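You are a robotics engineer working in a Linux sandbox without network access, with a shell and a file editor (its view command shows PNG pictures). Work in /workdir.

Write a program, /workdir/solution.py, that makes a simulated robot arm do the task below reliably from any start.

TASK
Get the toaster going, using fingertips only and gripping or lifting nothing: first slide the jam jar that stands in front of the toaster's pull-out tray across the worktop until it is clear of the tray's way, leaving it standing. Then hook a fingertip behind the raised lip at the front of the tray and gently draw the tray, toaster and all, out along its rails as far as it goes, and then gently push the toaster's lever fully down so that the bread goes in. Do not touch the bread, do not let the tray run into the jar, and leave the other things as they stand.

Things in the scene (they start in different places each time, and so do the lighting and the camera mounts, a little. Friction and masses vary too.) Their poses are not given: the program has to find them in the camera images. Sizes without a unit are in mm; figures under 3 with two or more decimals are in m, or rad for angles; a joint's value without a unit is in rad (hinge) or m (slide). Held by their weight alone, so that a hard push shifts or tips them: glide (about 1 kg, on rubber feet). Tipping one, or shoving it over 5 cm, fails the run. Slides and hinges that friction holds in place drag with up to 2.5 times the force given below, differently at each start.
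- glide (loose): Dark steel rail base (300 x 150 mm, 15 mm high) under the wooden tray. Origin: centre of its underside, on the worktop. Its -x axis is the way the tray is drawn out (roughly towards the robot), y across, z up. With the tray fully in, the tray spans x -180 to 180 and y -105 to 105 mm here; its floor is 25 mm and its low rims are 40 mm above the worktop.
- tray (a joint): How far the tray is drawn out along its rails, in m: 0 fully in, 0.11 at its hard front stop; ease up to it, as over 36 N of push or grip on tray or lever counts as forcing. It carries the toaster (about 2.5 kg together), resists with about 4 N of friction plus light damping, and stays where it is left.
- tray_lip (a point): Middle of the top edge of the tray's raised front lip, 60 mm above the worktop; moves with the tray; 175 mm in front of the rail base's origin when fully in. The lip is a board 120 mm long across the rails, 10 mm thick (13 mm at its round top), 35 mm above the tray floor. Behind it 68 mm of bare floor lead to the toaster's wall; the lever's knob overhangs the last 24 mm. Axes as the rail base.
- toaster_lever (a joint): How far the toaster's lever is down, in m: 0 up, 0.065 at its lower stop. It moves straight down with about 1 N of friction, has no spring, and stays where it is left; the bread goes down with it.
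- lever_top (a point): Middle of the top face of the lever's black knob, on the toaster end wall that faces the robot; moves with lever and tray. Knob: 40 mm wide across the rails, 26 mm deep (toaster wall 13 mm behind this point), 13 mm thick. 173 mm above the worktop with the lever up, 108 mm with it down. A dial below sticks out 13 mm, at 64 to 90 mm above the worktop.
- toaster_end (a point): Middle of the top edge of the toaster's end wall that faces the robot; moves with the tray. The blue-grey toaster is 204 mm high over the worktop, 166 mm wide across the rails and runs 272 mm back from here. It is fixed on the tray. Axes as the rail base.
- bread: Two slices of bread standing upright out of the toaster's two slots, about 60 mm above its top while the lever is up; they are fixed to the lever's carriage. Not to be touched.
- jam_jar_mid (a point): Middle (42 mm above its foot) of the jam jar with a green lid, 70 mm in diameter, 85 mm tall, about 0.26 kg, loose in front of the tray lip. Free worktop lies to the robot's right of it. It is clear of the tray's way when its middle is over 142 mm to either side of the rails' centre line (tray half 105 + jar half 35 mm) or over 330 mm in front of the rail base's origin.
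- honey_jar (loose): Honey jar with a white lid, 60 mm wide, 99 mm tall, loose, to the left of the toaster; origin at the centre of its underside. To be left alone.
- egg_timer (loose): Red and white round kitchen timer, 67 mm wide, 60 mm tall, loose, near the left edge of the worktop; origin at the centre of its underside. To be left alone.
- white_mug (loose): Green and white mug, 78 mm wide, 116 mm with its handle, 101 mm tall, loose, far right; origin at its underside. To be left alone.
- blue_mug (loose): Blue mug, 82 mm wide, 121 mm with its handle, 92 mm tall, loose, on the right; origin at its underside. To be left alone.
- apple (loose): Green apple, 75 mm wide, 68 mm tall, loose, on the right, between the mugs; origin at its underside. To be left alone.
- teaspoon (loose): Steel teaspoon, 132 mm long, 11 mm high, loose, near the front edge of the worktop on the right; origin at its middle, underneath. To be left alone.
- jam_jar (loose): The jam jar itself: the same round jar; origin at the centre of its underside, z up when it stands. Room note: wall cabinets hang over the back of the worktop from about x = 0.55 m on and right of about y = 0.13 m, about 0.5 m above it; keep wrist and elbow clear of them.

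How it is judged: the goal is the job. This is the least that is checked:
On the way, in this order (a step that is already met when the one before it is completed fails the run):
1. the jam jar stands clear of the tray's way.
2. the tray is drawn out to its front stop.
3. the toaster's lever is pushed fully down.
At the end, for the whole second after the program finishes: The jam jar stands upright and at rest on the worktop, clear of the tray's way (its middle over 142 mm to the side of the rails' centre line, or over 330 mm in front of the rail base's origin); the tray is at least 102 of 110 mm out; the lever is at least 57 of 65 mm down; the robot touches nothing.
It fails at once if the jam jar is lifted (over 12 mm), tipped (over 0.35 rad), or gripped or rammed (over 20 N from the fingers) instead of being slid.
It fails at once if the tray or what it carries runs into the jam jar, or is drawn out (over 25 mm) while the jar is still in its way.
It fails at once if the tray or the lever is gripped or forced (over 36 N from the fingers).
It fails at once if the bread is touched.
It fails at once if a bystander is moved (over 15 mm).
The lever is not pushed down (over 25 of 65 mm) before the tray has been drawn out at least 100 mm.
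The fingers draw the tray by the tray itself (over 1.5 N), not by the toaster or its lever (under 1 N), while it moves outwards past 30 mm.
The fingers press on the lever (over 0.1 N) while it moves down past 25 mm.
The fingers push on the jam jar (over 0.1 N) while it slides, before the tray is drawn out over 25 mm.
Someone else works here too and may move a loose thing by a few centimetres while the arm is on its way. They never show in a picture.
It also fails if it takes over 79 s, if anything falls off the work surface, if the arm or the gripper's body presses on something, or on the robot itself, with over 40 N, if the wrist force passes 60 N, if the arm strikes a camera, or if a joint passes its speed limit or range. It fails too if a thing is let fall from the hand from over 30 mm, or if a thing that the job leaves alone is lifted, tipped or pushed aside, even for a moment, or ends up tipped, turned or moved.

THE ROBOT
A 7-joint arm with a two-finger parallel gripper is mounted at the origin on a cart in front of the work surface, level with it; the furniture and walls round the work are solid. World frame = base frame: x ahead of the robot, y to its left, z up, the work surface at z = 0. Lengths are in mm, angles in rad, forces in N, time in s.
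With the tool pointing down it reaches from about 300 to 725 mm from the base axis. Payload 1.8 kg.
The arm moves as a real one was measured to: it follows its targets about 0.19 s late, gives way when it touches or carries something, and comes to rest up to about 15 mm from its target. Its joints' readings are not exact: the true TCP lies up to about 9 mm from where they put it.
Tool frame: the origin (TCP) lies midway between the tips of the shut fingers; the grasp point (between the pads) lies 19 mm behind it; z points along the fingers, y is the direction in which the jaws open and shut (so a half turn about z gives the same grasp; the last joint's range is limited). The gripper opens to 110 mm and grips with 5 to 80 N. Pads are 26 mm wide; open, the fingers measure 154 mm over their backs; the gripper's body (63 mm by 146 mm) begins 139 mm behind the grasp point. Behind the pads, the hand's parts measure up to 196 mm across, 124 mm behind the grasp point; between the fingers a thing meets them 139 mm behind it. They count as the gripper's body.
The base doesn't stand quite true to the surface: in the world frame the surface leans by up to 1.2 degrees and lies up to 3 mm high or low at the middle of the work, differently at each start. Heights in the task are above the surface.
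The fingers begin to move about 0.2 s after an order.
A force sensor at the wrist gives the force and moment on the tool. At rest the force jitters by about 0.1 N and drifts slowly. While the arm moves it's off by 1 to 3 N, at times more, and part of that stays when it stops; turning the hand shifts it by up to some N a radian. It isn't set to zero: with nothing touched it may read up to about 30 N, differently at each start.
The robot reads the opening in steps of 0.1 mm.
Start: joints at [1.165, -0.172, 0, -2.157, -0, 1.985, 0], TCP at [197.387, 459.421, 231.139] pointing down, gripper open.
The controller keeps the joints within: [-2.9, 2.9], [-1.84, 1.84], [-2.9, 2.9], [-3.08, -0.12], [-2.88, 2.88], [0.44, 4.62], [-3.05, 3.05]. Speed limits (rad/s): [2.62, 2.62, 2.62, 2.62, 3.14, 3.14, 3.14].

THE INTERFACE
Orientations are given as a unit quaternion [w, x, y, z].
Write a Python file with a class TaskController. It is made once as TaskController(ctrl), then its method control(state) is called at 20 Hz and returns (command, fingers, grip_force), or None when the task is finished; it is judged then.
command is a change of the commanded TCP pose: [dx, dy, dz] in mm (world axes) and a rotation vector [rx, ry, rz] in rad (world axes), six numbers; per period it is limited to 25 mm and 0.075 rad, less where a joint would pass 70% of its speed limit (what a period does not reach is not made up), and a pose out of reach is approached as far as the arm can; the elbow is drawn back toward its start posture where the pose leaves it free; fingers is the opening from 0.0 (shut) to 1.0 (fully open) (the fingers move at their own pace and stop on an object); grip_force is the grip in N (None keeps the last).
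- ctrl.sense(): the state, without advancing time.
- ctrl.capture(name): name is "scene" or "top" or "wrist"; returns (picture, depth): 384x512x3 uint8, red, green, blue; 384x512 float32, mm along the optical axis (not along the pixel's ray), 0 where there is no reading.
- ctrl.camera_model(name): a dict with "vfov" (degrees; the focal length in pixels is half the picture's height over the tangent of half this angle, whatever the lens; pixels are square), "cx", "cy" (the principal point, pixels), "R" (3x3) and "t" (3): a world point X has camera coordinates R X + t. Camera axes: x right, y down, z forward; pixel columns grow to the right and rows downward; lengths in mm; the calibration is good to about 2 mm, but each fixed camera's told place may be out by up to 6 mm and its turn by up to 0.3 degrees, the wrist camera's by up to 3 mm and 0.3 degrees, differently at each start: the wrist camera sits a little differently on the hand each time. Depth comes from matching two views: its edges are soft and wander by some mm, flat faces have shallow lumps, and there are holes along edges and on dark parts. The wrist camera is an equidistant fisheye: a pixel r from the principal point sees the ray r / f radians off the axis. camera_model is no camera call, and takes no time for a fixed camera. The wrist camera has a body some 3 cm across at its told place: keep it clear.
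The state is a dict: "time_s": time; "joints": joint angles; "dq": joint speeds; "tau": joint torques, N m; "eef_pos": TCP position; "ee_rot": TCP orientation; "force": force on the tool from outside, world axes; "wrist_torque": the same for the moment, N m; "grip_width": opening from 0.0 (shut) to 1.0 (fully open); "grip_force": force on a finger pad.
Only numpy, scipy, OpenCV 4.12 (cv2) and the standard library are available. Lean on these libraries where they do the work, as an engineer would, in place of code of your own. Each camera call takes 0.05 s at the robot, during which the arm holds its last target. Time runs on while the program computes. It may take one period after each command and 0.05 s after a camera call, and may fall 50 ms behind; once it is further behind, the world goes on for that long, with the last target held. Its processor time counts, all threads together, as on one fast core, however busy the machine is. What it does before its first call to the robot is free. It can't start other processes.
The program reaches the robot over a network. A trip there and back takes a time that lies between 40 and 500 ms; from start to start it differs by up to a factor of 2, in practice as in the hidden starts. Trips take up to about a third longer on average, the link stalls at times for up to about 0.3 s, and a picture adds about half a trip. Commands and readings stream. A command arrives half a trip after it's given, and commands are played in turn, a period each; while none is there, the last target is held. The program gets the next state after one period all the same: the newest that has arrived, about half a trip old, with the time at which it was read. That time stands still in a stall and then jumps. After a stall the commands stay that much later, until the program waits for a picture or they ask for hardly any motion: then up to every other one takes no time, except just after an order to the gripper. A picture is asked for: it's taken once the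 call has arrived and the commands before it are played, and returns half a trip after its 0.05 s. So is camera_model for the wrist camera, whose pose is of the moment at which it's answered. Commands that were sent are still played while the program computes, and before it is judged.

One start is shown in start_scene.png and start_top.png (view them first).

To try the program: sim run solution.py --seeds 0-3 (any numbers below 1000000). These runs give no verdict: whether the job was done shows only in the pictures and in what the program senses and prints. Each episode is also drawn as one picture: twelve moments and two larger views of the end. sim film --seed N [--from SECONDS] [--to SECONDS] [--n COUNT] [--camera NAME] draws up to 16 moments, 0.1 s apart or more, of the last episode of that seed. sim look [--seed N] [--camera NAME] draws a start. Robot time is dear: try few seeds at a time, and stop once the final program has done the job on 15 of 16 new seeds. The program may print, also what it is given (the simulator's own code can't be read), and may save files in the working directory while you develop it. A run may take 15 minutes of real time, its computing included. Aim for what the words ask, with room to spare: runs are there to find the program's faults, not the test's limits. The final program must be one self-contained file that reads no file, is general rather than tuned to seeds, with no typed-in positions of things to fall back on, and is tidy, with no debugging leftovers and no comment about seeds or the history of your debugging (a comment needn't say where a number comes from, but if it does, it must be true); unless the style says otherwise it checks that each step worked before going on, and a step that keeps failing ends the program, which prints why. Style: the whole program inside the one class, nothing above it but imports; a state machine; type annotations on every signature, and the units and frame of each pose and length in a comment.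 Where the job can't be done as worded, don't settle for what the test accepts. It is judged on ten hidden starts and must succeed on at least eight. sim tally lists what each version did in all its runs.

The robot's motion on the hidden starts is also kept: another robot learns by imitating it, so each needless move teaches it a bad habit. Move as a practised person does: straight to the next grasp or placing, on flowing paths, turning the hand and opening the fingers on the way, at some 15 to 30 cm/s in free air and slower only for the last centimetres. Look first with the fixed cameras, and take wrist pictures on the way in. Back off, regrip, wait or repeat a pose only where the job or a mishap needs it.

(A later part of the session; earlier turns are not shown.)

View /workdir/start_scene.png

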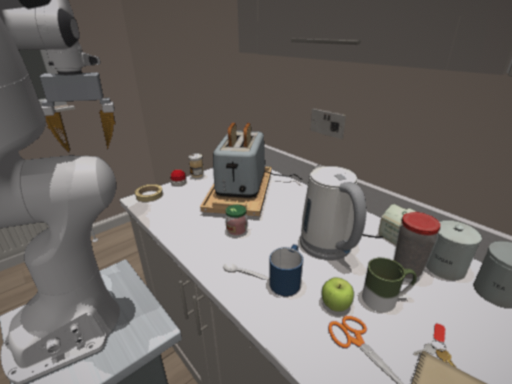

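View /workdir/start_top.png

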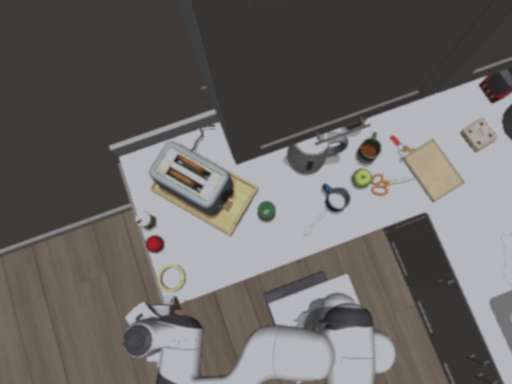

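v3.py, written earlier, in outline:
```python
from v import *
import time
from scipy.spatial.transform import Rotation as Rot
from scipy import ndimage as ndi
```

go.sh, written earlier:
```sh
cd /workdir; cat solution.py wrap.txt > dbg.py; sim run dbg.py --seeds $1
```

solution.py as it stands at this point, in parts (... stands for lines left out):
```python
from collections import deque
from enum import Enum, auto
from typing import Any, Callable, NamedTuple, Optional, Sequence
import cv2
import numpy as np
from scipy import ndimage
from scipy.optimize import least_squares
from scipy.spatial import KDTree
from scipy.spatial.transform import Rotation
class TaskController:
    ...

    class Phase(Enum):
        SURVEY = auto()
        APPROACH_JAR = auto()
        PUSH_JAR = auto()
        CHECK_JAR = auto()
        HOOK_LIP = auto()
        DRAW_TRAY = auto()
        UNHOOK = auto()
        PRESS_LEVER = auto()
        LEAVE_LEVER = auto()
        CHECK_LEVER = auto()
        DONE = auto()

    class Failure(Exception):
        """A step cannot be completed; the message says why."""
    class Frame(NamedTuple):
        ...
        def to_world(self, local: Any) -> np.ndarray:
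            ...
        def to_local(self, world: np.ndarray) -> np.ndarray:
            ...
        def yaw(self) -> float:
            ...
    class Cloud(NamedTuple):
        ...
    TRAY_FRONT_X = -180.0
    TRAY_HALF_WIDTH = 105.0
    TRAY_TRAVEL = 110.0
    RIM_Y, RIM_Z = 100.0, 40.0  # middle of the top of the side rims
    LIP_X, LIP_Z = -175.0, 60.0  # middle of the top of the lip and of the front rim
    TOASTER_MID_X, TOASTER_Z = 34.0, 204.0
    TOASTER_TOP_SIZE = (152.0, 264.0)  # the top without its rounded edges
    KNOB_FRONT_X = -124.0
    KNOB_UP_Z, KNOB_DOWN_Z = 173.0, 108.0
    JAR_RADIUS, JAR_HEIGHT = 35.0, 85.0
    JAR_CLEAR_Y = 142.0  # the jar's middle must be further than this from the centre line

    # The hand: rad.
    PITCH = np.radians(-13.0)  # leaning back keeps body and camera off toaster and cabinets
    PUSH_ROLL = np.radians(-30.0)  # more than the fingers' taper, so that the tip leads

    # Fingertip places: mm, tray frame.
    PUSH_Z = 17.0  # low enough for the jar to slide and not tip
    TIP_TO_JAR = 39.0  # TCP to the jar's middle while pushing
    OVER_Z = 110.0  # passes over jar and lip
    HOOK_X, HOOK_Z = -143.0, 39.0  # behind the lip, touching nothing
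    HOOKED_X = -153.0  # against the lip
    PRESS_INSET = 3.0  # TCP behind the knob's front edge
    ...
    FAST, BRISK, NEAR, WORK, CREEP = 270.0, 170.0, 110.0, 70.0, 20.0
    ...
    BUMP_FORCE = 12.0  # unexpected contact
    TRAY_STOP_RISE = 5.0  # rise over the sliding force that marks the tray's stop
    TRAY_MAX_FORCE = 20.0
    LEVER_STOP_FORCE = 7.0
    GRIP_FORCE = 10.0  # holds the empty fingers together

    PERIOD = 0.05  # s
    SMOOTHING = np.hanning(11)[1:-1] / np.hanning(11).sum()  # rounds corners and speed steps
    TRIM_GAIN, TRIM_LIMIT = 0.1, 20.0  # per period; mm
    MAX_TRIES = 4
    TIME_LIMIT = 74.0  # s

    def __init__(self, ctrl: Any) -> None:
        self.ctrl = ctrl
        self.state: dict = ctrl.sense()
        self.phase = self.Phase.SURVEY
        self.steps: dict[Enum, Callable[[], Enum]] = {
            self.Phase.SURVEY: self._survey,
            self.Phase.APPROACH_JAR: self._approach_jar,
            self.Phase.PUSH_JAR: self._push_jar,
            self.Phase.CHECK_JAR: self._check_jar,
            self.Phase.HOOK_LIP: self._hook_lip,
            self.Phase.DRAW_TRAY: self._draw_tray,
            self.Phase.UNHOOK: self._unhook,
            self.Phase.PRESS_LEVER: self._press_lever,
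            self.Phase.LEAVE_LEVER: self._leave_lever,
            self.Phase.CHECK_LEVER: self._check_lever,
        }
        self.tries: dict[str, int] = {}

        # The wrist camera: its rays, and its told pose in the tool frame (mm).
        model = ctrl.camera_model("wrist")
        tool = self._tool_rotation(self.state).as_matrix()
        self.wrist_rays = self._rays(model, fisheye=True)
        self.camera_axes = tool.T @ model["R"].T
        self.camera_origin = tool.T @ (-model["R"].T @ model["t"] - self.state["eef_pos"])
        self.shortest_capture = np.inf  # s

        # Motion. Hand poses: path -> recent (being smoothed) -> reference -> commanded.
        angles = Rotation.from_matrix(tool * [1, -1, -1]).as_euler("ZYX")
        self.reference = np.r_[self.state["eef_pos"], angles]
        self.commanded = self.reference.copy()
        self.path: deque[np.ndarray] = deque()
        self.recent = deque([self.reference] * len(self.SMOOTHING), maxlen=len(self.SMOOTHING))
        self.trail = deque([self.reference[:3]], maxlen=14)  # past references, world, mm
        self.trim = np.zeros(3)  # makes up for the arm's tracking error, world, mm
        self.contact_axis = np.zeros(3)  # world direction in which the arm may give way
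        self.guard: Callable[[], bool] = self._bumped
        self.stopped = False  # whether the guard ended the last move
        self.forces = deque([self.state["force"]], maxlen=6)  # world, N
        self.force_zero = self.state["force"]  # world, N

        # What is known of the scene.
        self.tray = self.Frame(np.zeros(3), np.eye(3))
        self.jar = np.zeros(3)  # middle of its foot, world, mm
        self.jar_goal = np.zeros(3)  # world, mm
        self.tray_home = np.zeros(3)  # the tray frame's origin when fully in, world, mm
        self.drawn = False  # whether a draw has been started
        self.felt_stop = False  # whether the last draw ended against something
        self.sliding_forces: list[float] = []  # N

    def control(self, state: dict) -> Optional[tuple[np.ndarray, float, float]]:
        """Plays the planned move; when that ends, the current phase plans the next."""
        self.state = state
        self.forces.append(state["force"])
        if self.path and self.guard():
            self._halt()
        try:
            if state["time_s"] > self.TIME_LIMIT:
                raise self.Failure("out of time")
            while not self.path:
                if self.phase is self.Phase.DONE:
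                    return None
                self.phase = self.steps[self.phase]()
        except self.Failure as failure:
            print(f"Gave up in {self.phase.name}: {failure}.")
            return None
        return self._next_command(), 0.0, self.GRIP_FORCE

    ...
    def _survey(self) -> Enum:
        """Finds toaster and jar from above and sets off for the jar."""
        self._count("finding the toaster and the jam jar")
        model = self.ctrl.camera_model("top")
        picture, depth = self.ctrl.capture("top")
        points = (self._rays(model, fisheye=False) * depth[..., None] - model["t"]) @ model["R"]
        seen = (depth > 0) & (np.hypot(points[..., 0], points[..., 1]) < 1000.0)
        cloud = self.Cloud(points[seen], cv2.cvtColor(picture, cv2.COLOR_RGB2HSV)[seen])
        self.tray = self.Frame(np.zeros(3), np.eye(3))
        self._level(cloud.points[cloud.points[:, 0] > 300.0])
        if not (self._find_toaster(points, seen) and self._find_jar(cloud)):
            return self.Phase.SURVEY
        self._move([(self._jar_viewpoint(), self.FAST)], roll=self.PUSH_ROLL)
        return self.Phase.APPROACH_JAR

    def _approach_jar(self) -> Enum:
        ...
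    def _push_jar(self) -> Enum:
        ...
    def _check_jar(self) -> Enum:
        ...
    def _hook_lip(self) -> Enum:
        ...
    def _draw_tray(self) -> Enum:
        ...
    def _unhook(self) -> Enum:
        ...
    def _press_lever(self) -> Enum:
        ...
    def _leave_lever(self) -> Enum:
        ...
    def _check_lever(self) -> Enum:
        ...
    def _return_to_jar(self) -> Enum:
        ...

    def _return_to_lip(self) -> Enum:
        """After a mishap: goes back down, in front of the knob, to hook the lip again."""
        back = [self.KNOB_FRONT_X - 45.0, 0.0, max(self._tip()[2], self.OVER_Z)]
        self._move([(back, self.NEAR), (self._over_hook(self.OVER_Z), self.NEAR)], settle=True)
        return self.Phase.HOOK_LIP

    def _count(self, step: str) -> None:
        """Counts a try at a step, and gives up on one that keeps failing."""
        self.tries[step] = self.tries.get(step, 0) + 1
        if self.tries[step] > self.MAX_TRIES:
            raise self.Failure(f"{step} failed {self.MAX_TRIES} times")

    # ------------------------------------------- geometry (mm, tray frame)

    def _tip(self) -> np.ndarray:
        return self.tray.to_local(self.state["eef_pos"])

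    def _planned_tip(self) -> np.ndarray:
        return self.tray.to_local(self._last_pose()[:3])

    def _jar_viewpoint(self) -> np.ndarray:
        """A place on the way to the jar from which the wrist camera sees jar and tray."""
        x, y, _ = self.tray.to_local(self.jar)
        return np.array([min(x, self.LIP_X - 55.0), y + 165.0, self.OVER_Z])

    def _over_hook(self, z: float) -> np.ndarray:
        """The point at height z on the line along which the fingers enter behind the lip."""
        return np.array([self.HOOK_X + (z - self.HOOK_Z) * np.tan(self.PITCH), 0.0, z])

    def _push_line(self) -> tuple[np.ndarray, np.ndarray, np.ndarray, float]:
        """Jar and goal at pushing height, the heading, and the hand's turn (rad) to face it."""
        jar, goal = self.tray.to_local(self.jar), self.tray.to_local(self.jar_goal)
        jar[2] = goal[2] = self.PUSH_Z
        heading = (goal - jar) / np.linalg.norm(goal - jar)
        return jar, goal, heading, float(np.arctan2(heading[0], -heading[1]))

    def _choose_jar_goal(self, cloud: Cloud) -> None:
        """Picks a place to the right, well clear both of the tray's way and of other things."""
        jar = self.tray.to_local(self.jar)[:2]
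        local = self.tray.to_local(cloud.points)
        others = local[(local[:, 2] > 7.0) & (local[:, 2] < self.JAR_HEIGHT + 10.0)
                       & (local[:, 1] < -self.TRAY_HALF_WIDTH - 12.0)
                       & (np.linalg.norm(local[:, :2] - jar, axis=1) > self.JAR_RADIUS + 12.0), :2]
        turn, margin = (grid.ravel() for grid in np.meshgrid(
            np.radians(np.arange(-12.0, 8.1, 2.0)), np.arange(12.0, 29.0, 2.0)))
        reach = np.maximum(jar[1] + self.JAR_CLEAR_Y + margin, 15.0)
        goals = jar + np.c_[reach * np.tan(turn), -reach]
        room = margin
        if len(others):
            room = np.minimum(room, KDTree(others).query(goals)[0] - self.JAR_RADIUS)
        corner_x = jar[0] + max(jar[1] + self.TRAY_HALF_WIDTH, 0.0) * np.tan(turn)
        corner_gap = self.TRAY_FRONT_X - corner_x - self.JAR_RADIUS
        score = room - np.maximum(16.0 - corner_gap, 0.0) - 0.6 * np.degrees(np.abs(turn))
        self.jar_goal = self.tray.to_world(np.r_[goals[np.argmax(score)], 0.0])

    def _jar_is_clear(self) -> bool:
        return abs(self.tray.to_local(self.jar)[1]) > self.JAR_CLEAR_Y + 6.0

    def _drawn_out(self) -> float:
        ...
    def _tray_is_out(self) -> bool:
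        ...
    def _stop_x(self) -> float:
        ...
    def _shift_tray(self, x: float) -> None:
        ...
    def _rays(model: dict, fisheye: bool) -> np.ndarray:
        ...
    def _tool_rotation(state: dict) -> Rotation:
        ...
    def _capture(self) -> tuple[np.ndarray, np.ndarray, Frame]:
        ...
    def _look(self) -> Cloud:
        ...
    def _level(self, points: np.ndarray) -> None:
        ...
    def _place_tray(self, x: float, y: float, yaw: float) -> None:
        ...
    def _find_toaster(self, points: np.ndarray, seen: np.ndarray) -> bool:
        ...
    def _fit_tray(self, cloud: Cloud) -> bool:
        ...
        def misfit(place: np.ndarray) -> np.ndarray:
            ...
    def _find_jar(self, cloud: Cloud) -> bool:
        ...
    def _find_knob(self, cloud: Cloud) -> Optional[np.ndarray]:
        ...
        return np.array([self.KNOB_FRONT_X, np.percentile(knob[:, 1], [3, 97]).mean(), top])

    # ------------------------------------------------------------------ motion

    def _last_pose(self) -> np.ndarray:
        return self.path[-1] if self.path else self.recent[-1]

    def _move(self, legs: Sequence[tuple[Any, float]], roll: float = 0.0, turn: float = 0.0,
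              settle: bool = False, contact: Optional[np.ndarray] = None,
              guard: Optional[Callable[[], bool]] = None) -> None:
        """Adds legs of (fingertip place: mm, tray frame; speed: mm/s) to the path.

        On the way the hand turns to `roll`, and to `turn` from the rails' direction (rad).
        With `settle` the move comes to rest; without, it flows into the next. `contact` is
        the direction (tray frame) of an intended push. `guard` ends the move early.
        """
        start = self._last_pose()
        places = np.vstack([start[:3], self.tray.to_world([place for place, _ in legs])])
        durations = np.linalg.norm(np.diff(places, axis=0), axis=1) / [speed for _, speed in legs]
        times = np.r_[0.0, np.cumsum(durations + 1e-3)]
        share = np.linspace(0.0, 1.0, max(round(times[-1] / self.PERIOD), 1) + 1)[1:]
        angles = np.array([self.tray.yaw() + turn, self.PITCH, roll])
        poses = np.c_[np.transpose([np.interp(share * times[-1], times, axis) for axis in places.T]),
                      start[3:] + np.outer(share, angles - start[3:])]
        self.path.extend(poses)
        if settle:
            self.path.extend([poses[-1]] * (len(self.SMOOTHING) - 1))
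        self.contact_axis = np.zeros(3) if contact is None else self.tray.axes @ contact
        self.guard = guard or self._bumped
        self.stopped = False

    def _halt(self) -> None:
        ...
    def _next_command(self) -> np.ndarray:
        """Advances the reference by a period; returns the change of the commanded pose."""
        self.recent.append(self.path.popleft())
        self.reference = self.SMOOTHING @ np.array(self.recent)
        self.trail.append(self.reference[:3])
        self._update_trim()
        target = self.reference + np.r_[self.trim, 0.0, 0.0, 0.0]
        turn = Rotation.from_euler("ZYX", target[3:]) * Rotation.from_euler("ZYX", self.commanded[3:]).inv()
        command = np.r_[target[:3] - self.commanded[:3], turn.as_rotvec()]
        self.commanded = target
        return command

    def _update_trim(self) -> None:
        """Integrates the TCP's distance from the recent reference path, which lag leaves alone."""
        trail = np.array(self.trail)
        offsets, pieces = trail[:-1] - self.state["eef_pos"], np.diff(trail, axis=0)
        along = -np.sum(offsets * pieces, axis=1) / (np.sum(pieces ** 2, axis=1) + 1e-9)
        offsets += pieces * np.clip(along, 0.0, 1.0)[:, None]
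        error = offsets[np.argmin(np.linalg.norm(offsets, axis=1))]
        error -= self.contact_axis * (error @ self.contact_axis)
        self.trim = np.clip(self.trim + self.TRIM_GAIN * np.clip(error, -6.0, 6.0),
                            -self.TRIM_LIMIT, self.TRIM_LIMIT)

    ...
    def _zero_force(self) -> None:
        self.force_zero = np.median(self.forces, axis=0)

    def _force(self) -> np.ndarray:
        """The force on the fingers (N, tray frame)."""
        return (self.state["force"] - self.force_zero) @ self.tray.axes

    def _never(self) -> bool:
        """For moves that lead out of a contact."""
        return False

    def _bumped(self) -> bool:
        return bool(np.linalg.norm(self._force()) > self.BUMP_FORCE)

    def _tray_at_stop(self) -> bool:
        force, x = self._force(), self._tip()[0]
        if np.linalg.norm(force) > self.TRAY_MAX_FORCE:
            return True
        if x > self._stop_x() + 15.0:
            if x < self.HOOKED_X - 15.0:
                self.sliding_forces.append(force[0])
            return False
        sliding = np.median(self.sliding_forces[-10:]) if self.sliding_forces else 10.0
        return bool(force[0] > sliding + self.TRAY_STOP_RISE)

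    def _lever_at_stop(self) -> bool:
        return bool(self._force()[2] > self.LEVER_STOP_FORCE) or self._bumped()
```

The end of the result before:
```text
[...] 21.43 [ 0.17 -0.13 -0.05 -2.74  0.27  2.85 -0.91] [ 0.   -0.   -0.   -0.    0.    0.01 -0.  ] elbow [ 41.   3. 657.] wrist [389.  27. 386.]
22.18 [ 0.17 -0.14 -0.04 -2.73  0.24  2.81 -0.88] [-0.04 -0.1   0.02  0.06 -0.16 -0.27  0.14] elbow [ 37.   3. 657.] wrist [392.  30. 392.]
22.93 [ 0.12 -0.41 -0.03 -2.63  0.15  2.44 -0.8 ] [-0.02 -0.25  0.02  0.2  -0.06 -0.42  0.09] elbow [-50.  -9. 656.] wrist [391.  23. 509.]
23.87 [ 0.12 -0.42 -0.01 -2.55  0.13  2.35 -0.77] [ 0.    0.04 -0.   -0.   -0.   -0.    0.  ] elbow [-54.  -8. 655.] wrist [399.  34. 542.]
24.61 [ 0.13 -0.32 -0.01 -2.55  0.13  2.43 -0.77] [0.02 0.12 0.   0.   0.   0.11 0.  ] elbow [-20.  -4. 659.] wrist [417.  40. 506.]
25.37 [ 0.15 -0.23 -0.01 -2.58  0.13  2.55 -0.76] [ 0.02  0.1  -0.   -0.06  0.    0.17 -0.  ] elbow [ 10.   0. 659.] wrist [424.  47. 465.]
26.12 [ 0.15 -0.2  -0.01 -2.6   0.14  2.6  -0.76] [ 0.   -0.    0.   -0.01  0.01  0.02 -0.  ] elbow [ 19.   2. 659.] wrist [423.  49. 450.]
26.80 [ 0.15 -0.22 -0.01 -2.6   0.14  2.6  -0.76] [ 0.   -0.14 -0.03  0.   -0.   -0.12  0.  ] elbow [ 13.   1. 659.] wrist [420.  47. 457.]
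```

```bash
cd /workdir; cat > idn.py <<'E'
import pickle,numpy as np,cv2
from v3 import fk
from scipy.spatial.transform import Rotation as Rot
np.set_printoptions(suppress=True,precision=2,linewidth=200)
d=pickle.load(open('data/h1695.pkl','rb'));st=d['log'][0][0];T=fk(st['joints'])[-1]
R0=Rot.from_quat(st['ee_rot'],scalar_first=True).as_matrix();Rt=T[:3,:3].T@R0;pt=T[:3,:3].T@(st['eef_pos']-T[:3,3])
def kin(q):
    Ts=fk(q);p=Ts[-1][:3,3]+Ts[-1][:3,:3]@pt
    J=np.array([np.r_[np.cross(T[:3,2],p-T[:3,3]),T[:3,2]] for T in Ts]).T
    return p,Rot.from_matrix(Ts[-1][:3,:3]@Rt),J
if __name__=='__main__':
  print(pt,Rot.from_matrix(Rt).as_rotvec())
  im=np.full((7*150,1800,3),255,np.uint8)
  for k,f in enumerate(['h1695','h430']):
    L=pickle.load(open('data/%s.pkl'%f,'rb'))['log']
    print('fk err',max(np.linalg.norm(kin(s['joints'])[0]-s['eef_pos']) for s,_,_ in L))
    t=np.array([s['time_s'] for s,_,_ in L]);Q=np.array([s['joints'] for s,_,_ in L]);DQ=np.array([s['dq'] for s,_,_ in L])
    QC=[];q=Q[0].copy()
    for i,(s,p,r) in enumerate(L):
        q[2]=Q[min(i+5,len(L)-1),2]
        for _ in range(4):
            pp,RR,J=kin(q);ix=[0,1,3,4,5,6];q[ix]+=np.linalg.solve(J[:,ix],np.r_[p-pp,(Rot.from_quat(r)*RR.inv()).as_rotvec()])
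        QC.append(q.copy())
    QC=np.array(QC);tt=[];qq=[]
    for i in range(len(t)):
        if i and t[i]-t[i-1]>.12: tt.append(t[i]-.05);qq.append(QC[i-1])
        tt.append(t[i]);qq.append(QC[i])
    qq=np.array(qq)
    for j in range(7):
        best=None
        for lag in np.arange(.1,.4,.01):
            e=np.interp(t-lag,tt,qq[:,j])-Q[:,j];m=abs(DQ[:,j])>.03
            if m.sum()<5: continue
            A=np.c_[np.sign(DQ[m,j]),np.ones(m.sum())];c=np.linalg.lstsq(A,e[m],rcond=None)[0];r=(A@c-e[m]).std()
            if best is None or r<best[0]:best=(r,lag,c,e)
        if best is None: continue
        print(f,j+1,'res %.1f lag %.2f'%(best[0]*1e3,best[1]),best[2]*1e3)
        for y,col in((best[3]*1e3*3,(0,0,255)),(DQ[:,j]*150,(255,0,0)),(t*0,(0,0,0))):
            cv2.polylines(im,[np.c_[k*900+t*75,j*150+75-y].astype(np.int32)],False,col)
  cv2.imwrite('z.png',im)
E
python3 idn.py
```

View /workdir/z.png

```text
[  0.   -0.  348.3] [ 0.  0. -0.]
fk err 7.212621278796132e-13
h1695 1 res 4.5 lag 0.32 [-3.6 -1.5]
h1695 2 res 10.2 lag 0.36 [16.15 -9.18]
h1695 3 res 3.7 lag 0.25 [ 0.68 -0.61]
h1695 4 res 11.0 lag 0.39 [ 6.78 -8.59]
h1695 5 res 11.5 lag 0.28 [35.34  7.03]
h1695 6 res 6.1 lag 0.31 [23.28  0.64]
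h1695 7 res 9.9 lag 0.30 [31.08 -5.39]
fk err 6.689675897143741e-13
h430 1 res 4.6 lag 0.28 [ 0.26 -0.26]
h430 2 res 9.9 lag 0.37 [ 9.07 -8.8 ]
h430 3 res 3.3 lag 0.26 [ 0.25 -0.48]
h430 4 res 14.4 lag 0.36 [10.04 -7.18]
h430 5 res 7.6 lag 0.27 [26.6   2.85]
h430 6 res 5.4 lag 0.28 [27.45 -2.07]
h430 7 res 7.3 lag 0.28 [28.93 -3.45]
```

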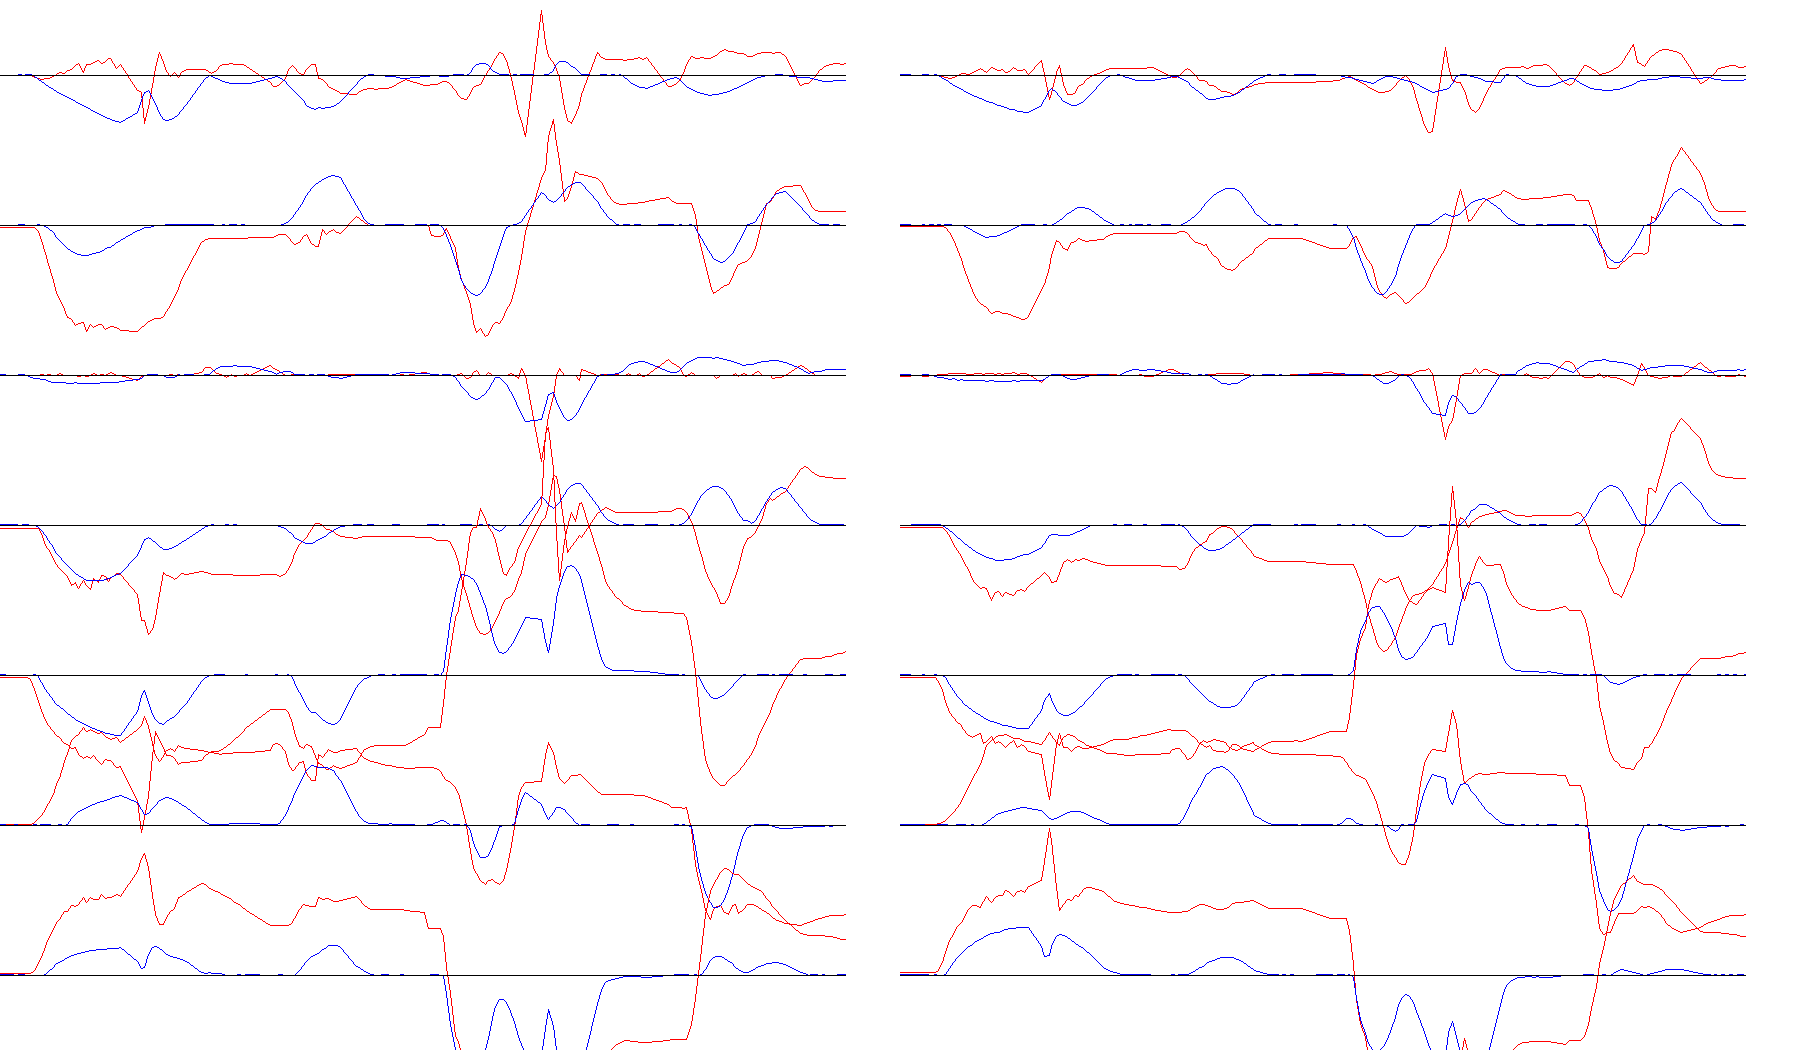

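```bash
cd /workdir; cat > idn2.py <<'E'
from idn import *
from scipy.optimize import least_squares
data=[]
for f in ['h1695','h430']:
    L=pickle.load(open('data/%s.pkl'%f,'rb'))['log']
    t=np.array([s['time_s'] for s,_,_ in L]);P=np.array([s['eef_pos'] for s,_,_ in L]);C=np.array([p for _,p,_ in L]);Js=np.array([kin(s['joints'])[2] for s,_,_ in L])
    RC=Rot.from_quat([r for _,_,r in L]);RM=Rot.from_quat([s['ee_rot'] for s,_,_ in L],scalar_first=True)
    data.append((t,P,C,Js,RC,RM))
def run(x,D,play=.012):
    t,P,C,Js,RC,RM=D
    s=np.zeros(7);off=[]
    for i in range(len(t)):
        k=min(i+4,len(t)-1);J=Js[k];tw=np.r_[C[i]-C[max(i-1,0)],(RC[i]*RC[max(i-1,0)].inv()).as_rotvec()]
        s=np.clip(s+np.linalg.pinv(J)@tw/(2*np.maximum(abs(x[:7]),3)*1e-3)*2,-1,1)
        off.append(J[:3]@(x[:7]*1e-3*s))
    X=C-np.array(off);tt=[];qq=[]
    for i in range(len(t)):
        if i and t[i]-t[i-1]>.12: tt.append(t[i]-.05);qq.append(X[i-1])
        tt.append(t[i]);qq.append(X[i])
    qq=np.array(qq);g=np.arange(0,t[-1],.01);Y=np.array([np.interp(g-x[7],tt,a) for a in qq.T]).T
    from scipy.signal import lfilter
    a=np.exp(-.01/x[8]);Y=lfilter([1-a],[1,-a],Y-Y[0],axis=0)+Y[0]
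    return np.array([np.interp(t,g,a) for a in Y.T]).T-P
r0=least_squares(lambda y:np.concatenate([run(np.r_[np.zeros(7),y],D).ravel() for D in data]),[.15,.1]);print('none',r0.x,r0.fun.reshape(-1,3).std(0))
r=least_squares(lambda x:np.concatenate([run(x,D).ravel() for D in data]),[3,5,3,5,20,20,20,.15,.1],x_scale=[5]*7+[.05,.05],max_nfev=15);print(r.x,r.fun.reshape(-1,3).std(0))
for D in data:
    r1=least_squares(lambda x:run(x,D).ravel(),r.x,x_scale=[5]*7+[.05,.05],max_nfev=15);print(r1.x,r1.fun.reshape(-1,3).std(0))
E
time python3 idn2.py
```

```text
none [0.25 0.08] [4.56 3.07 2.25]
[ -0.35   2.99  -3.53   4.04  10.72   8.76 106.14   0.26   0.07] [3.66 2.36 2.27]
[  0.54   3.    -4.42   3.77   8.82  10.02 437.57   0.26   0.09] [3.72 1.93 2.31]
[ -1.13   3.    -2.33   4.29  11.63   8.23 658.65   0.26   0.05] [3.46 2.34 2.07]

real	0m4.707s
user	0m6.063s
sys	0m0.074s
```

```bash
cd /workdir; cat > idn3.py <<'E'
from idn import *
from scipy.optimize import least_squares
data=[]
for f in ['h1695','h430']:
    L=pickle.load(open('data/%s.pkl'%f,'rb'))['log']
    t=np.array([s['time_s'] for s,_,_ in L]);Q=np.array([s['joints'] for s,_,_ in L]);Js=np.array([kin(q)[2] for q in Q])
    QC=[];q=Q[0].copy()
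    for i,(s,p,r) in enumerate(L):
        q[2]=Q[min(i+5,len(L)-1),2]
        for _ in range(4):
            pp,RR,J=kin(q);ix=[0,1,3,4,5,6];q[ix]+=np.linalg.solve(J[:,ix],np.r_[p-pp,(Rot.from_quat(r)*RR.inv()).as_rotvec()])
        QC.append(q.copy())
    tt=[];qq=[]
    for i in range(len(t)):
        if i and t[i]-t[i-1]>.12: tt.append(t[i]-.05);qq.append(QC[i-1])
        tt.append(t[i]);qq.append(QC[i])
    Jf=Js.copy()
    for i,q in enumerate(Q):
        z=fk(q)[-1][:3,2];Jf[i,:3]-=np.cross(Js[i,3:].T,z*241.3).T;Jf[i,:3]/=1000
    data.append((t,Q,Js,Jf,np.array(tt),np.array(qq)))
Kq=np.diag([40,30,50,25,35,25,10.]);Dq=np.diag([4,6,5,5,3,2,1.])
def run(x,D,dt=.025):
    t,Q,Js,Jf,tt,qq=D;g=np.arange(0,t[-1]+dt,dt);QC=np.array([np.interp(g-x[7],tt,a) for a in qq.T]).T;ix=np.minimum(np.searchsorted(t,g),len(t)-1)
    q=Q[0].copy();v=np.zeros(7);o=[];f=abs(x[:7])
    for k in range(len(g)):
        J=Jf[ix[k]];A=J[:3].T@J[:3];B=J[3:].T@J[3:];K=x[8]*A+x[9]*B+Kq;Dm=x[10]*(37*A+2*B+Dq)+K*dt*.5;b=K@(QC[k]-q)
        for _ in range(4):
            W=Dm+np.diag(f/np.sqrt(v*v+.004**2));v=np.linalg.solve(W,b)
        o.append(q.copy());q=q+v*dt
    o=np.array(o);E=np.array([np.interp(t,g,a) for a in o.T]).T-Q
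    e=np.einsum('nij,nj->ni',Js,E);e[:,3:]*=200;return e
x0=np.r_[[.5]*7,.1,400,15,1]
for D in data:
    r=least_squares(lambda x:run(x,D).ravel(),x0,x_scale=[.3]*7+[.05,200,10,.3],max_nfev=15,diff_step=1e-3);print(r.x,r.fun.reshape(-1,6).std(0))
    x=r.x;J=D[3][170];K=x[8]*J[:3].T@J[:3]+x[9]*J[3:].T@J[3:]+Kq;Jt=D[2][170];print(Jt[:3]@np.linalg.inv(K)*abs(x[:7]));print('mm/N',Jt[:3]@np.linalg.inv(K)@Jt[:3].T/1000)
E
time OMP_NUM_THREADS=1 python3 idn3.py
```

```text
[  0.15   0.71   0.     0.93   0.82   0.68   0.35   0.21 574.    19.01   1.22] [1.77 1.43 2.14 0.73 1.11 0.49]
[[-0.05  1.47 -0.    1.93 -0.41  3.51 -0.05]
 [ 0.33  0.05  0.    0.22  3.15  0.5   0.08]
 [ 0.01 -1.3   0.    1.32  0.31 -0.1   0.03]]
mm/N [[ 2.46 -0.17  0.76]
 [-0.17  2.26  0.32]
 [ 0.76  0.32  1.7 ]]
[ -0.     0.84  -0.08   1.01   0.77   0.7    0.42   0.21 586.5   25.71   1.02] [1.61 1.33 1.83 0.8  0.95 0.57]
[[-0.    1.79 -0.02  2.1  -0.65  3.13 -0.08]
 [ 0.    0.31  0.06  0.45  2.62  0.86  0.14]
 [ 0.   -1.46  0.    1.43  0.12 -0.25  0.04]]
mm/N [[ 2.25 -0.12  0.67]
 [-0.12  2.17  0.31]
 [ 0.67  0.31  1.63]]

real	0m5.535s
user	0m5.463s
sys	0m0.049s
```

```bash
cd /workdir; python3 - <<'E'
s=open('solution.py').read()
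def rep(a,b):
    global s
    assert s.count(a)==1,(s.count(a),a)
    s=s.replace(a,b)
def between(a,b,new):
    global s
    i=s.index(a);j=s.index(b,i);s=s[:i]+new+s[j:]
rep("        DRAW_TRAY = auto()\n","        DRAW_TRAY = auto()\n        EASE_TO_STOP = auto()\n")
rep("            self.Phase.UNHOOK:","            self.Phase.EASE_TO_STOP: self._ease_to_stop,\n            self.Phase.UNHOOK:")
between("    # The hand: rad.","    PERIOD =",'''    # The hand's (pitch, roll) for each job: rad.
    PUSH_LEAN = (-0.07, -0.49)  # rolled further than the fingers taper, so that the tip leads
    HOOK_LEAN = (-0.23, 0.0)  # leaning back keeps the hand off toaster, bread and cabinets
    PRESS_LEAN = (-0.10, 0.0)

    # Fingertip places: mm, tray frame.
    PUSH_Z = 17.0  # low enough for the jar to slide and not tip
    TIP_TO_JAR = 33.0  # TCP to the jar's middle while pushing
    OVER_Z = 105.0  # passes over jar and lip
    HOOK_X, HOOK_Z = -139.0, 39.0  # behind the lip, touching nothing
    HOOKED_X = -152.0  # against the lip
    PRESS_INSET = 2.0  # TCP behind the knob's front edge

    # Speeds: mm/s.
    FAST, BRISK, NEAR, WORK, CREEP = 270.0, 170.0, 110.0, 75.0, 25.0

    # Forces: N.
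    BUMP_FORCE = 10.0  # unexpected contact
    TRAY_STOP_RISE = 4.0  # rise over the sliding force that marks the tray's stop
    TRAY_MAX_FORCE = 22.0
    LEVER_STOP_FORCE = 5.5
    GRIP_FORCE = 10.0  # holds the empty fingers together

    # The arm. Links are modified Denavit-Hartenberg (a: m, d: m, alpha: quarter turns);
    # springs and friction are a model fitted to its recorded motion.
    LINKS = ((0.0, 0.333, 0), (0.0, 0.0, -1), (0.0, 0.316, 1), (0.0825, 0.0, 1),
             (-0.0825, 0.384, -1), (0.0, 0.0, 1), (0.088, 0.107, 1))
    FLANGE_SPRINGS = np.diag([580.0] * 3 + [22.0] * 3)  # N/m, N m/rad
    JOINT_SPRINGS = np.diag([40.0, 30.0, 50.0, 25.0, 35.0, 25.0, 10.0])  # N m/rad
    JOINT_FRICTION = np.array([0.1, 0.7, 0.0, 0.85, 0.7, 0.6, 0.3])  # N m
    FRICTION_REVERSAL = 0.006  # rad of a joint's travel over which its friction builds up
    GIVE = 2.3  # mm/N by which the fingertips yield along the rails
    SAG = 0.4  # mm that they yield along the rails per mm that they yield upwards

''')
rep("TRIM_GAIN, TRIM_LIMIT = 0.1, 20.0","TRIM_GAIN, TRIM_LIMIT = 0.1, 35.0")
between("        self.commanded = self.reference.copy()","        self.path:",'''        self.commanded_place = self.reference[:3]  # world, mm
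        self.commanded_turn = Rotation.from_euler("ZYX", angles)
''')
rep('''        self.contact_axis = np.zeros(3)  # world''','''        self.slip = np.zeros(7)  # the way each joint last moved, -1 to 1
        self.contact_axis = np.zeros(3)  # world''')
rep('''        self.sliding_forces: list[float] = []  # N
''','''        self.sliding_force = 0.0  # what it takes to move the tray, N
''')
between("        self._move([(self._jar_viewpoint(), self.FAST)]","    def _count",'''        self._move([(self._jar_viewpoint(), self.FAST)], self.PUSH_LEAN)
        return self.Phase.APPROACH_JAR

    def _approach_jar(self) -> Enum:
        """Looks in passing, chooses where the jar shall go and glides down behind it."""
        self._count("sliding the jam jar clear")
        cloud = self._look()
        if not (self._fit_tray(cloud) and self._find_jar(cloud)):
            self._move([(self._jar_viewpoint(), self.NEAR)], self.PUSH_LEAN, settle=True)
            return self.Phase.APPROACH_JAR
        self._choose_jar_goal(cloud)
        behind, _, heading, turn = self._push_line()
        self._zero_force()
        self._move([(behind - heading * 65.0 + [0.0, 0.0, 25.0], self.BRISK),
                    (behind - heading * 25.0, self.NEAR)], self.PUSH_LEAN, turn)
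        return self.Phase.PUSH_JAR

    def _push_jar(self) -> Enum:
        """Takes a last look, as the jar may have been moved, and slides it to its goal."""
        cloud = self._look()
        if self.stopped or not (self._fit_tray(cloud) and self._find_jar(cloud)):
            return self._return_to_jar()
        self._choose_jar_goal(cloud)
        behind, end, heading, turn = self._push_line()
        gap = (behind - self.tray.to_local(self._last_pose()[:3])) @ heading
        self._zero_force()
        self._move([(behind - heading * np.clip(gap / 2, 10.0, 20.0), self.WORK)],
                   self.PUSH_LEAN, turn)
        self._move([(behind + heading * 3.0, 0.7 * self.WORK), (end - heading * 8.0, 1.3 * self.WORK),
                    (end, 0.5 * self.WORK)], self.PUSH_LEAN, turn, settle=True, contact=heading)
        return self.Phase.CHECK_JAR

    def _check_jar(self) -> Enum:
        """Makes sure that the jar stands clear, then swings over to the lip."""
        cloud = self._look()
        self._fit_tray(cloud)
        if not (self._find_jar(cloud) and self._jar_is_clear()):
            return self._return_to_jar()
        tip, hover = self._tip(), self._over_hook(self.OVER_Z - 8.0)
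        self._zero_force()
        self._move([(tip + [0.0, 35.0, 35.0], self.BRISK),
                    ([self.LIP_X - 25.0, tip[1] / 3, self.OVER_Z], self.BRISK),
                    (hover + [-18.0, -8.0, 8.0], self.BRISK), (hover, self.WORK)], self.HOOK_LEAN)
        return self.Phase.HOOK_LIP

    def _hook_lip(self) -> Enum:
        """Locates the lip from close by and lowers the fingertips behind it."""
        self._count("hooking the tray and drawing it to its stop")
        cloud = self._look()
        if not self._fit_tray(cloud):
            return self._return_to_lip()
        if self._find_jar(cloud) and not self._jar_is_clear():
            return self._return_to_jar()
        if not self.drawn:
            self.tray_home = self.tray.origin
        self._zero_force()
        self._move([(self._over_hook(self.LIP_Z + 25.0), self.WORK),
                    (self._over_hook(self.HOOK_Z), self.WORK)], self.HOOK_LEAN)
        return self.Phase.DRAW_TRAY

    def _draw_tray(self) -> Enum:
        """Takes up the lip and draws the tray most of the way out."""
        if self.stopped:
            return self._return_to_lip()
        self.drawn = True
        near_stop = min(self._stop_x() + 6.0, self.HOOKED_X - 15.0)
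        self._zero_force()
        self._move([([self.HOOKED_X - 4.0, 0.0, self.HOOK_Z], 0.6 * self.WORK),
                    ([near_stop, 0.0, self.HOOK_Z], self.WORK)], self.HOOK_LEAN,
                   contact=np.array([-1.0, 0.0, 0.0]), guard=self._snagged)
        return self.Phase.EASE_TO_STOP

    def _ease_to_stop(self) -> Enum:
        """Goes on drawing, slowly at the last, until the stop is felt."""
        if self.stopped:
            self._shift_tray(min(self._tip()[0] - self.HOOKED_X, 0.0))
            return self._return_to_lip()
        pull = (np.median(self.forces, axis=0) - self.force_zero) @ self.tray.axes[:, 0]
        self.sliding_force = max(pull, self.sliding_force + 2.0)
        taut = self._stop_x() - self.GIVE * self.sliding_force
        self._move([([taut + 6.0, 0.0, self.HOOK_Z], self.WORK),
                    ([taut - 40.0, 0.0, self.HOOK_Z], self.CREEP)], self.HOOK_LEAN,
                   contact=np.array([-1.0, 0.0, 0.0]), guard=self._tray_at_stop)
        return self.Phase.UNHOOK

    def _unhook(self) -> Enum:
        """Lets go of the lip and rises in an arc over the knob."""
        self.felt_stop = self.stopped
        self._shift_tray(min(self._tip()[0] - self.HOOKED_X, 0.0))
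        self._move([([self.HOOKED_X + 6.0, 0.0, self.HOOK_Z + 3.0], self.NEAR),
                    ([self.HOOKED_X + 2.0, 0.0, self.LIP_Z + 15.0], self.BRISK)], self.HOOK_LEAN)
        self._move([([self.KNOB_FRONT_X - 32.0, 0.0, self.KNOB_UP_Z + 5.0], self.BRISK),
                    (self._over_knob() + [-14.0, 0.0, -2.0], self.NEAR), (self._over_knob(), self.WORK)],
                   self.PRESS_LEAN, guard=self._forced)
        return self.Phase.PRESS_LEVER

    def _press_lever(self) -> Enum:
        """Makes sure that the tray is out, then presses the knob down until the stop is felt."""
        knob = self._find_knob(self._look())
        if knob is None or not (self.felt_stop and self._tray_is_out()):
            return self._return_to_lip()
        self._count("pressing the lever down")
        x, y = knob[0] + self.PRESS_INSET, knob[1]
        self._zero_force()
        # The last leg slants so that, as the arm yields, the tray is not pushed back in.
        self._move([([x, y, knob[2] + 20.0], 0.7 * self.WORK),
                    ([x, y, self.KNOB_DOWN_Z + 3.0], 0.8 * self.WORK),
                    ([x - self.SAG * 30.0, y, self.KNOB_DOWN_Z - 27.0], self.CREEP)], self.PRESS_LEAN,
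                   contact=np.array([0.0, 0.0, -1.0]), guard=self._lever_at_stop)
        return self.Phase.LEAVE_LEVER

    def _leave_lever(self) -> Enum:
        """Lifts the fingertips off the knob and away from the toaster."""
        tip = self._tip()
        self._move([(tip + [-4.0, 0.0, 12.0], self.NEAR), (tip + [-25.0, 0.0, 50.0], self.NEAR)],
                   self.PRESS_LEAN, settle=True, guard=self._forced)
        return self.Phase.CHECK_LEVER

    def _check_lever(self) -> Enum:
        """Makes sure that the lever is down and the tray still out."""
        knob = self._find_knob(self._look())
        if knob is None or knob[2] > self.KNOB_DOWN_Z + 4.0:
            clear = [self.KNOB_FRONT_X - 32.0, 0.0, self._over_knob()[2]]
            self._move([(clear, self.NEAR), (self._over_knob(), self.WORK)], self.PRESS_LEAN)
            return self.Phase.PRESS_LEVER
        if not self._tray_is_out():
            return self._return_to_lip()
        print("The jam jar is aside, the tray is out and the lever is down.")
        return self.Phase.DONE

    def _return_to_jar(self) -> Enum:
        """After a mishap: rises clear and comes at the jar again."""
        tip = self._tip()
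        over = [min(tip[0], self.LIP_X - 45.0), tip[1] + 45.0, self.OVER_Z + 10.0]
        self._move([(over, self.NEAR), (self._jar_viewpoint(), self.NEAR)], self.PUSH_LEAN,
                   settle=True, guard=self._forced)
        return self.Phase.APPROACH_JAR

    def _return_to_lip(self) -> Enum:
        """After a mishap: gets clear of lip and knob and goes back over the lip."""
        tip, hover = self._tip(), self._over_hook(self.OVER_Z)
        if tip[2] > self.OVER_Z:
            clear = [self.KNOB_FRONT_X - 45.0, 0.0, tip[2]]
        else:
            clear = tip + [5.0, 0.0, 10.0]
        self._move([(clear, self.NEAR), (hover, self.NEAR)], self.HOOK_LEAN,
                   settle=True, guard=self._forced)
        return self.Phase.HOOK_LIP

''')
between("    def _planned_tip","    def _jar_viewpoint","")
rep("np.tan(self.PITCH), 0.0, z])\n",'''np.tan(self.HOOK_LEAN[0]), 0.0, z])

    def _over_knob(self) -> np.ndarray:
        """A place on the way to the knob from which the wrist camera sees it."""
        return np.array([self.KNOB_FRONT_X - 8.0, 0.0, self.KNOB_UP_Z + 32.0])
''')
rep('"""Jar and goal at pushing height, the heading, and the hand\'s turn (rad) to face it."""','"""The TCP at the push\'s start and end, its heading, and the hand\'s turn for it (rad)."""')
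rep("        return jar, goal, heading, float(","        lead = heading * self.TIP_TO_JAR\n        return jar - lead, goal - lead, heading, float(")
rep("np.arange(12.0, 29.0, 2.0)","np.arange(14.0, 29.0, 2.0)")
rep("self.JAR_CLEAR_Y + 6.0","self.JAR_CLEAR_Y + 5.0")
rep('''legs: Sequence[tuple[Any, float]], roll: float = 0.0, turn: float = 0.0,
              settle: bool = False, contact''','''legs: Sequence[tuple[Any, float]], lean: tuple[float, float],
              turn: float = 0.0, settle: bool = False, contact''')
rep("turns to `roll`,","turns to `lean`,")
rep("turn, self.PITCH, roll])","turn, *lean])")
between("        self.recent.append(self.path.popleft())","    def _update_trim",'''        previous = self.reference
        self.recent.append(self.path.popleft())
        self.reference = self.SMOOTHING @ np.array(self.recent)
        self.trail.append(self.reference[:3])
        self._update_trim()
        turn = Rotation.from_euler("ZYX", self.reference[3:])
        turned = turn * Rotation.from_euler("ZYX", previous[3:]).inv()
        lead = self._friction_lead(np.r_[self.reference[:3] - previous[:3], turned.as_rotvec()])
        place = self.reference[:3] + self.trim + lead[:3]
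        turn = Rotation.from_rotvec(lead[3:]) * turn
        command = np.r_[place - self.commanded_place, (turn * self.commanded_turn.inv()).as_rotvec()]
        self.commanded_place, self.commanded_turn = place, turn
        return command

    def _friction_lead(self, step: np.ndarray) -> np.ndarray:
        """How far the target must lead the TCP to overcome the joints' friction while it makes
        this step. Both are [shift: mm, rotation vector: rad], world axes."""
        place, axes, joint_places, joint_axes = np.zeros(3), np.eye(3), [], []
        for (a, d, alpha), angle in zip(self.LINKS, self.state["joints"]):
            place = place + a * axes[:, 0]
            axes = axes @ Rotation.from_euler("XZ", [alpha * np.pi / 2, angle]).as_matrix()
            place = place + d * axes[:, 2]
            joint_places.append(place)
            joint_axes.append(axes[:, 2])
        at_flange, at_tcp = (np.hstack([np.cross(joint_axes, point - joint_places), joint_axes]).T
                             for point in (place, self.state["eef_pos"] / 1000.0))
        units = np.repeat([1000.0, 1.0], 3)
        joint_step = np.linalg.pinv(at_tcp) @ (step / units)
        self.slip = np.clip(self.slip + joint_step / self.FRICTION_REVERSAL, -1.0, 1.0)
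        stiffness = at_flange.T @ self.FLANGE_SPRINGS @ at_flange + self.JOINT_SPRINGS
        return units * (at_tcp @ np.linalg.solve(stiffness, self.JOINT_FRICTION * self.slip))

''')
rep("np.clip(error, -6.0, 6.0)","np.clip(error, -10.0, 10.0)")
s=s[:s.index("    def _never")]+'''    def _bumped(self) -> bool:
        return bool(np.linalg.norm(self._force()) > self.BUMP_FORCE)

    def _forced(self) -> bool:
        """For moves that start in contact."""
        return bool(np.linalg.norm(self._force()) > self.TRAY_MAX_FORCE + 6.0)

    def _snagged(self) -> bool:
        """The tray is jammed, or the fingertips have come down on the lip."""
        force = self._force()
        on_lip = force[2] > self.BUMP_FORCE / 2 and self._tip()[2] > self.HOOK_Z + 12.0
        return bool(on_lip or np.linalg.norm(force) > self.TRAY_MAX_FORCE)

    def _tray_at_stop(self) -> bool:
        risen = self._force()[0] > self.sliding_force + self.TRAY_STOP_RISE
        return bool(risen and self._tip()[0] < self._stop_x() + 12.0) or self._snagged()

    def _lever_at_stop(self) -> bool:
        risen = self._force()[2] > self.LEVER_STOP_FORCE
        return bool(risen and self._tip()[2] < self.KNOB_DOWN_Z + 8.0) or self._bumped()
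'''
open('solution.py','w').write(s)
E
sed -i "s/\['CHECK_JAR','UNHOOK'/['CHECK_JAR','DRAW_TRAY','EASE_TO_STOP','UNHOOK'/" wrap.txt; sh go.sh 1
```

```text
seed 1: ran (16.46 s)
  peaks (forces smoothed over 0.04 s; joint_speed as a share of its limit): {'wrist_N': 12.36, 'joint_speed': 0.46}
  printed:
     0.03 SURVEY      ->APPROACH_JAR      tip [-179.2  450.3  225.7] lip [509.1 138.1  59.2] 43.8 jar [477.7  70.3] [-243.8  -28.1] goal [-637.2  251.7] out 0.0 trim [0. 0. 0.]
     1.42 APPROACH_JAR->PUSH_JAR          tip [-232.8  226.4  129.9] lip [524.9 130.4  69. ] 45.0 jar [492.3  65.1] [-244.3  -23. ] goal [-239.2 -170. ] out 0.0 trim [-6.  -4.9  2.6]
     2.58 PUSH_JAR    ->CHECK_JAR         tip [-250.4   62.7   36.3] lip [521.4 130.9  64.8] 45.5 jar [490.4  66.7] [-242.4  -23. ] goal [-242.4 -170. ] out 0.0 trim [-2.4  1.3 -3. ]
     5.20 CHECK_JAR   ->HOOK_LIP          tip [-239.1 -133.9   18.4] lip [519.6 128.3  62.3] 45.7 jar [592.  -32.7] [-239.3 -164.4] goal [-239.6 -169.3] out 0.0 trim [-2.   1.6 -1.6]
     6.70 HOOK_LIP    ->DRAW_TRAY         tip [-183.4   -9.6  105.3] lip [523.3 124.6  63.8] 45.3 jar [596.2 -38.1] [-238.7 -166. ] goal [-238.1 -164.1] out 0.0 trim [-8.5 -2.8 -0.2]
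     7.66 DRAW_TRAY   ->EASE_TO_STOP      tip [-152.    -0.1   74.4] lip [523.3 124.6  63.8] 45.3 jar [596.2 -38.1] [-238.7 -166. ] goal [-238.1 -164.1] out 0.0 trim [-1.5 -1.4  1.4]
     9.36 EASE_TO_STOP->UNHOOK            tip [-201.1   -1.8   41.3] lip [523.3 124.6  63.8] 45.3 jar [596.2 -38.1] [-238.7 -166. ] goal [-238.1 -164.1] out 0.0 trim [-4.3  1.3 -1.8]
    10.17 UNHOOK      ->PRESS_LEVER  STOP tip [-152.    -1.6   41.7] lip [450.4  50.9  65. ] 45.3 jar [596.2 -38.1] [-135. -166.] goal [-134.4 -164.1] out 103.7 trim [-6.5  3.3 -5.2]
          knob [-124.    -4.5  172.9]
    11.72 PRESS_LEVER ->LEAVE_LEVER       tip [-147.4    0.2  185.8] lip [446.1  47.   65.3] 45.3 jar [596.2 -38.1] [-128.7 -166. ] goal [-128.1 -164.1] out 110.0 trim [-3.8 -3.8 -6. ]
    14.02 LEAVE_LEVER ->CHECK_LEVER  STOP tip [-121.4   -4.9  106.2] lip [446.1  47.   65.3] 45.3 jar [596.2 -38.1] [-128.7 -166. ] goal [-128.1 -164.1] out 110.0 trim [-2.3  3.6 -6.2]
          knob [-124.   -4.  108.]
    The jam jar is aside, the tray is out and the lever is down.
    14.97 CHECK_LEVER ->DONE              tip [-142.4   -2.8  150.8] lip [447.5  48.5  64.4] 45.3 jar [596.2 -38.1] [-130.9 -166. ] goal [-130.3 -164.1] out 107.9 trim [-3.7  1.8 -5.4]
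    key 1657
      maxF before CHECK_JAR 1.8  maxF before DRAW_TRAY 1.6  maxF before EASE_TO_STOP 8.5  maxF before UNHOOK 9.3  maxF before LEAVE_LEVER 2.4  maxF before PRESS_LEVER 12.9  maxF before CHECK_LEVER 9.7
seed 1 drawn, picture: /workdir/pics/film_10_1.png
1 run
```

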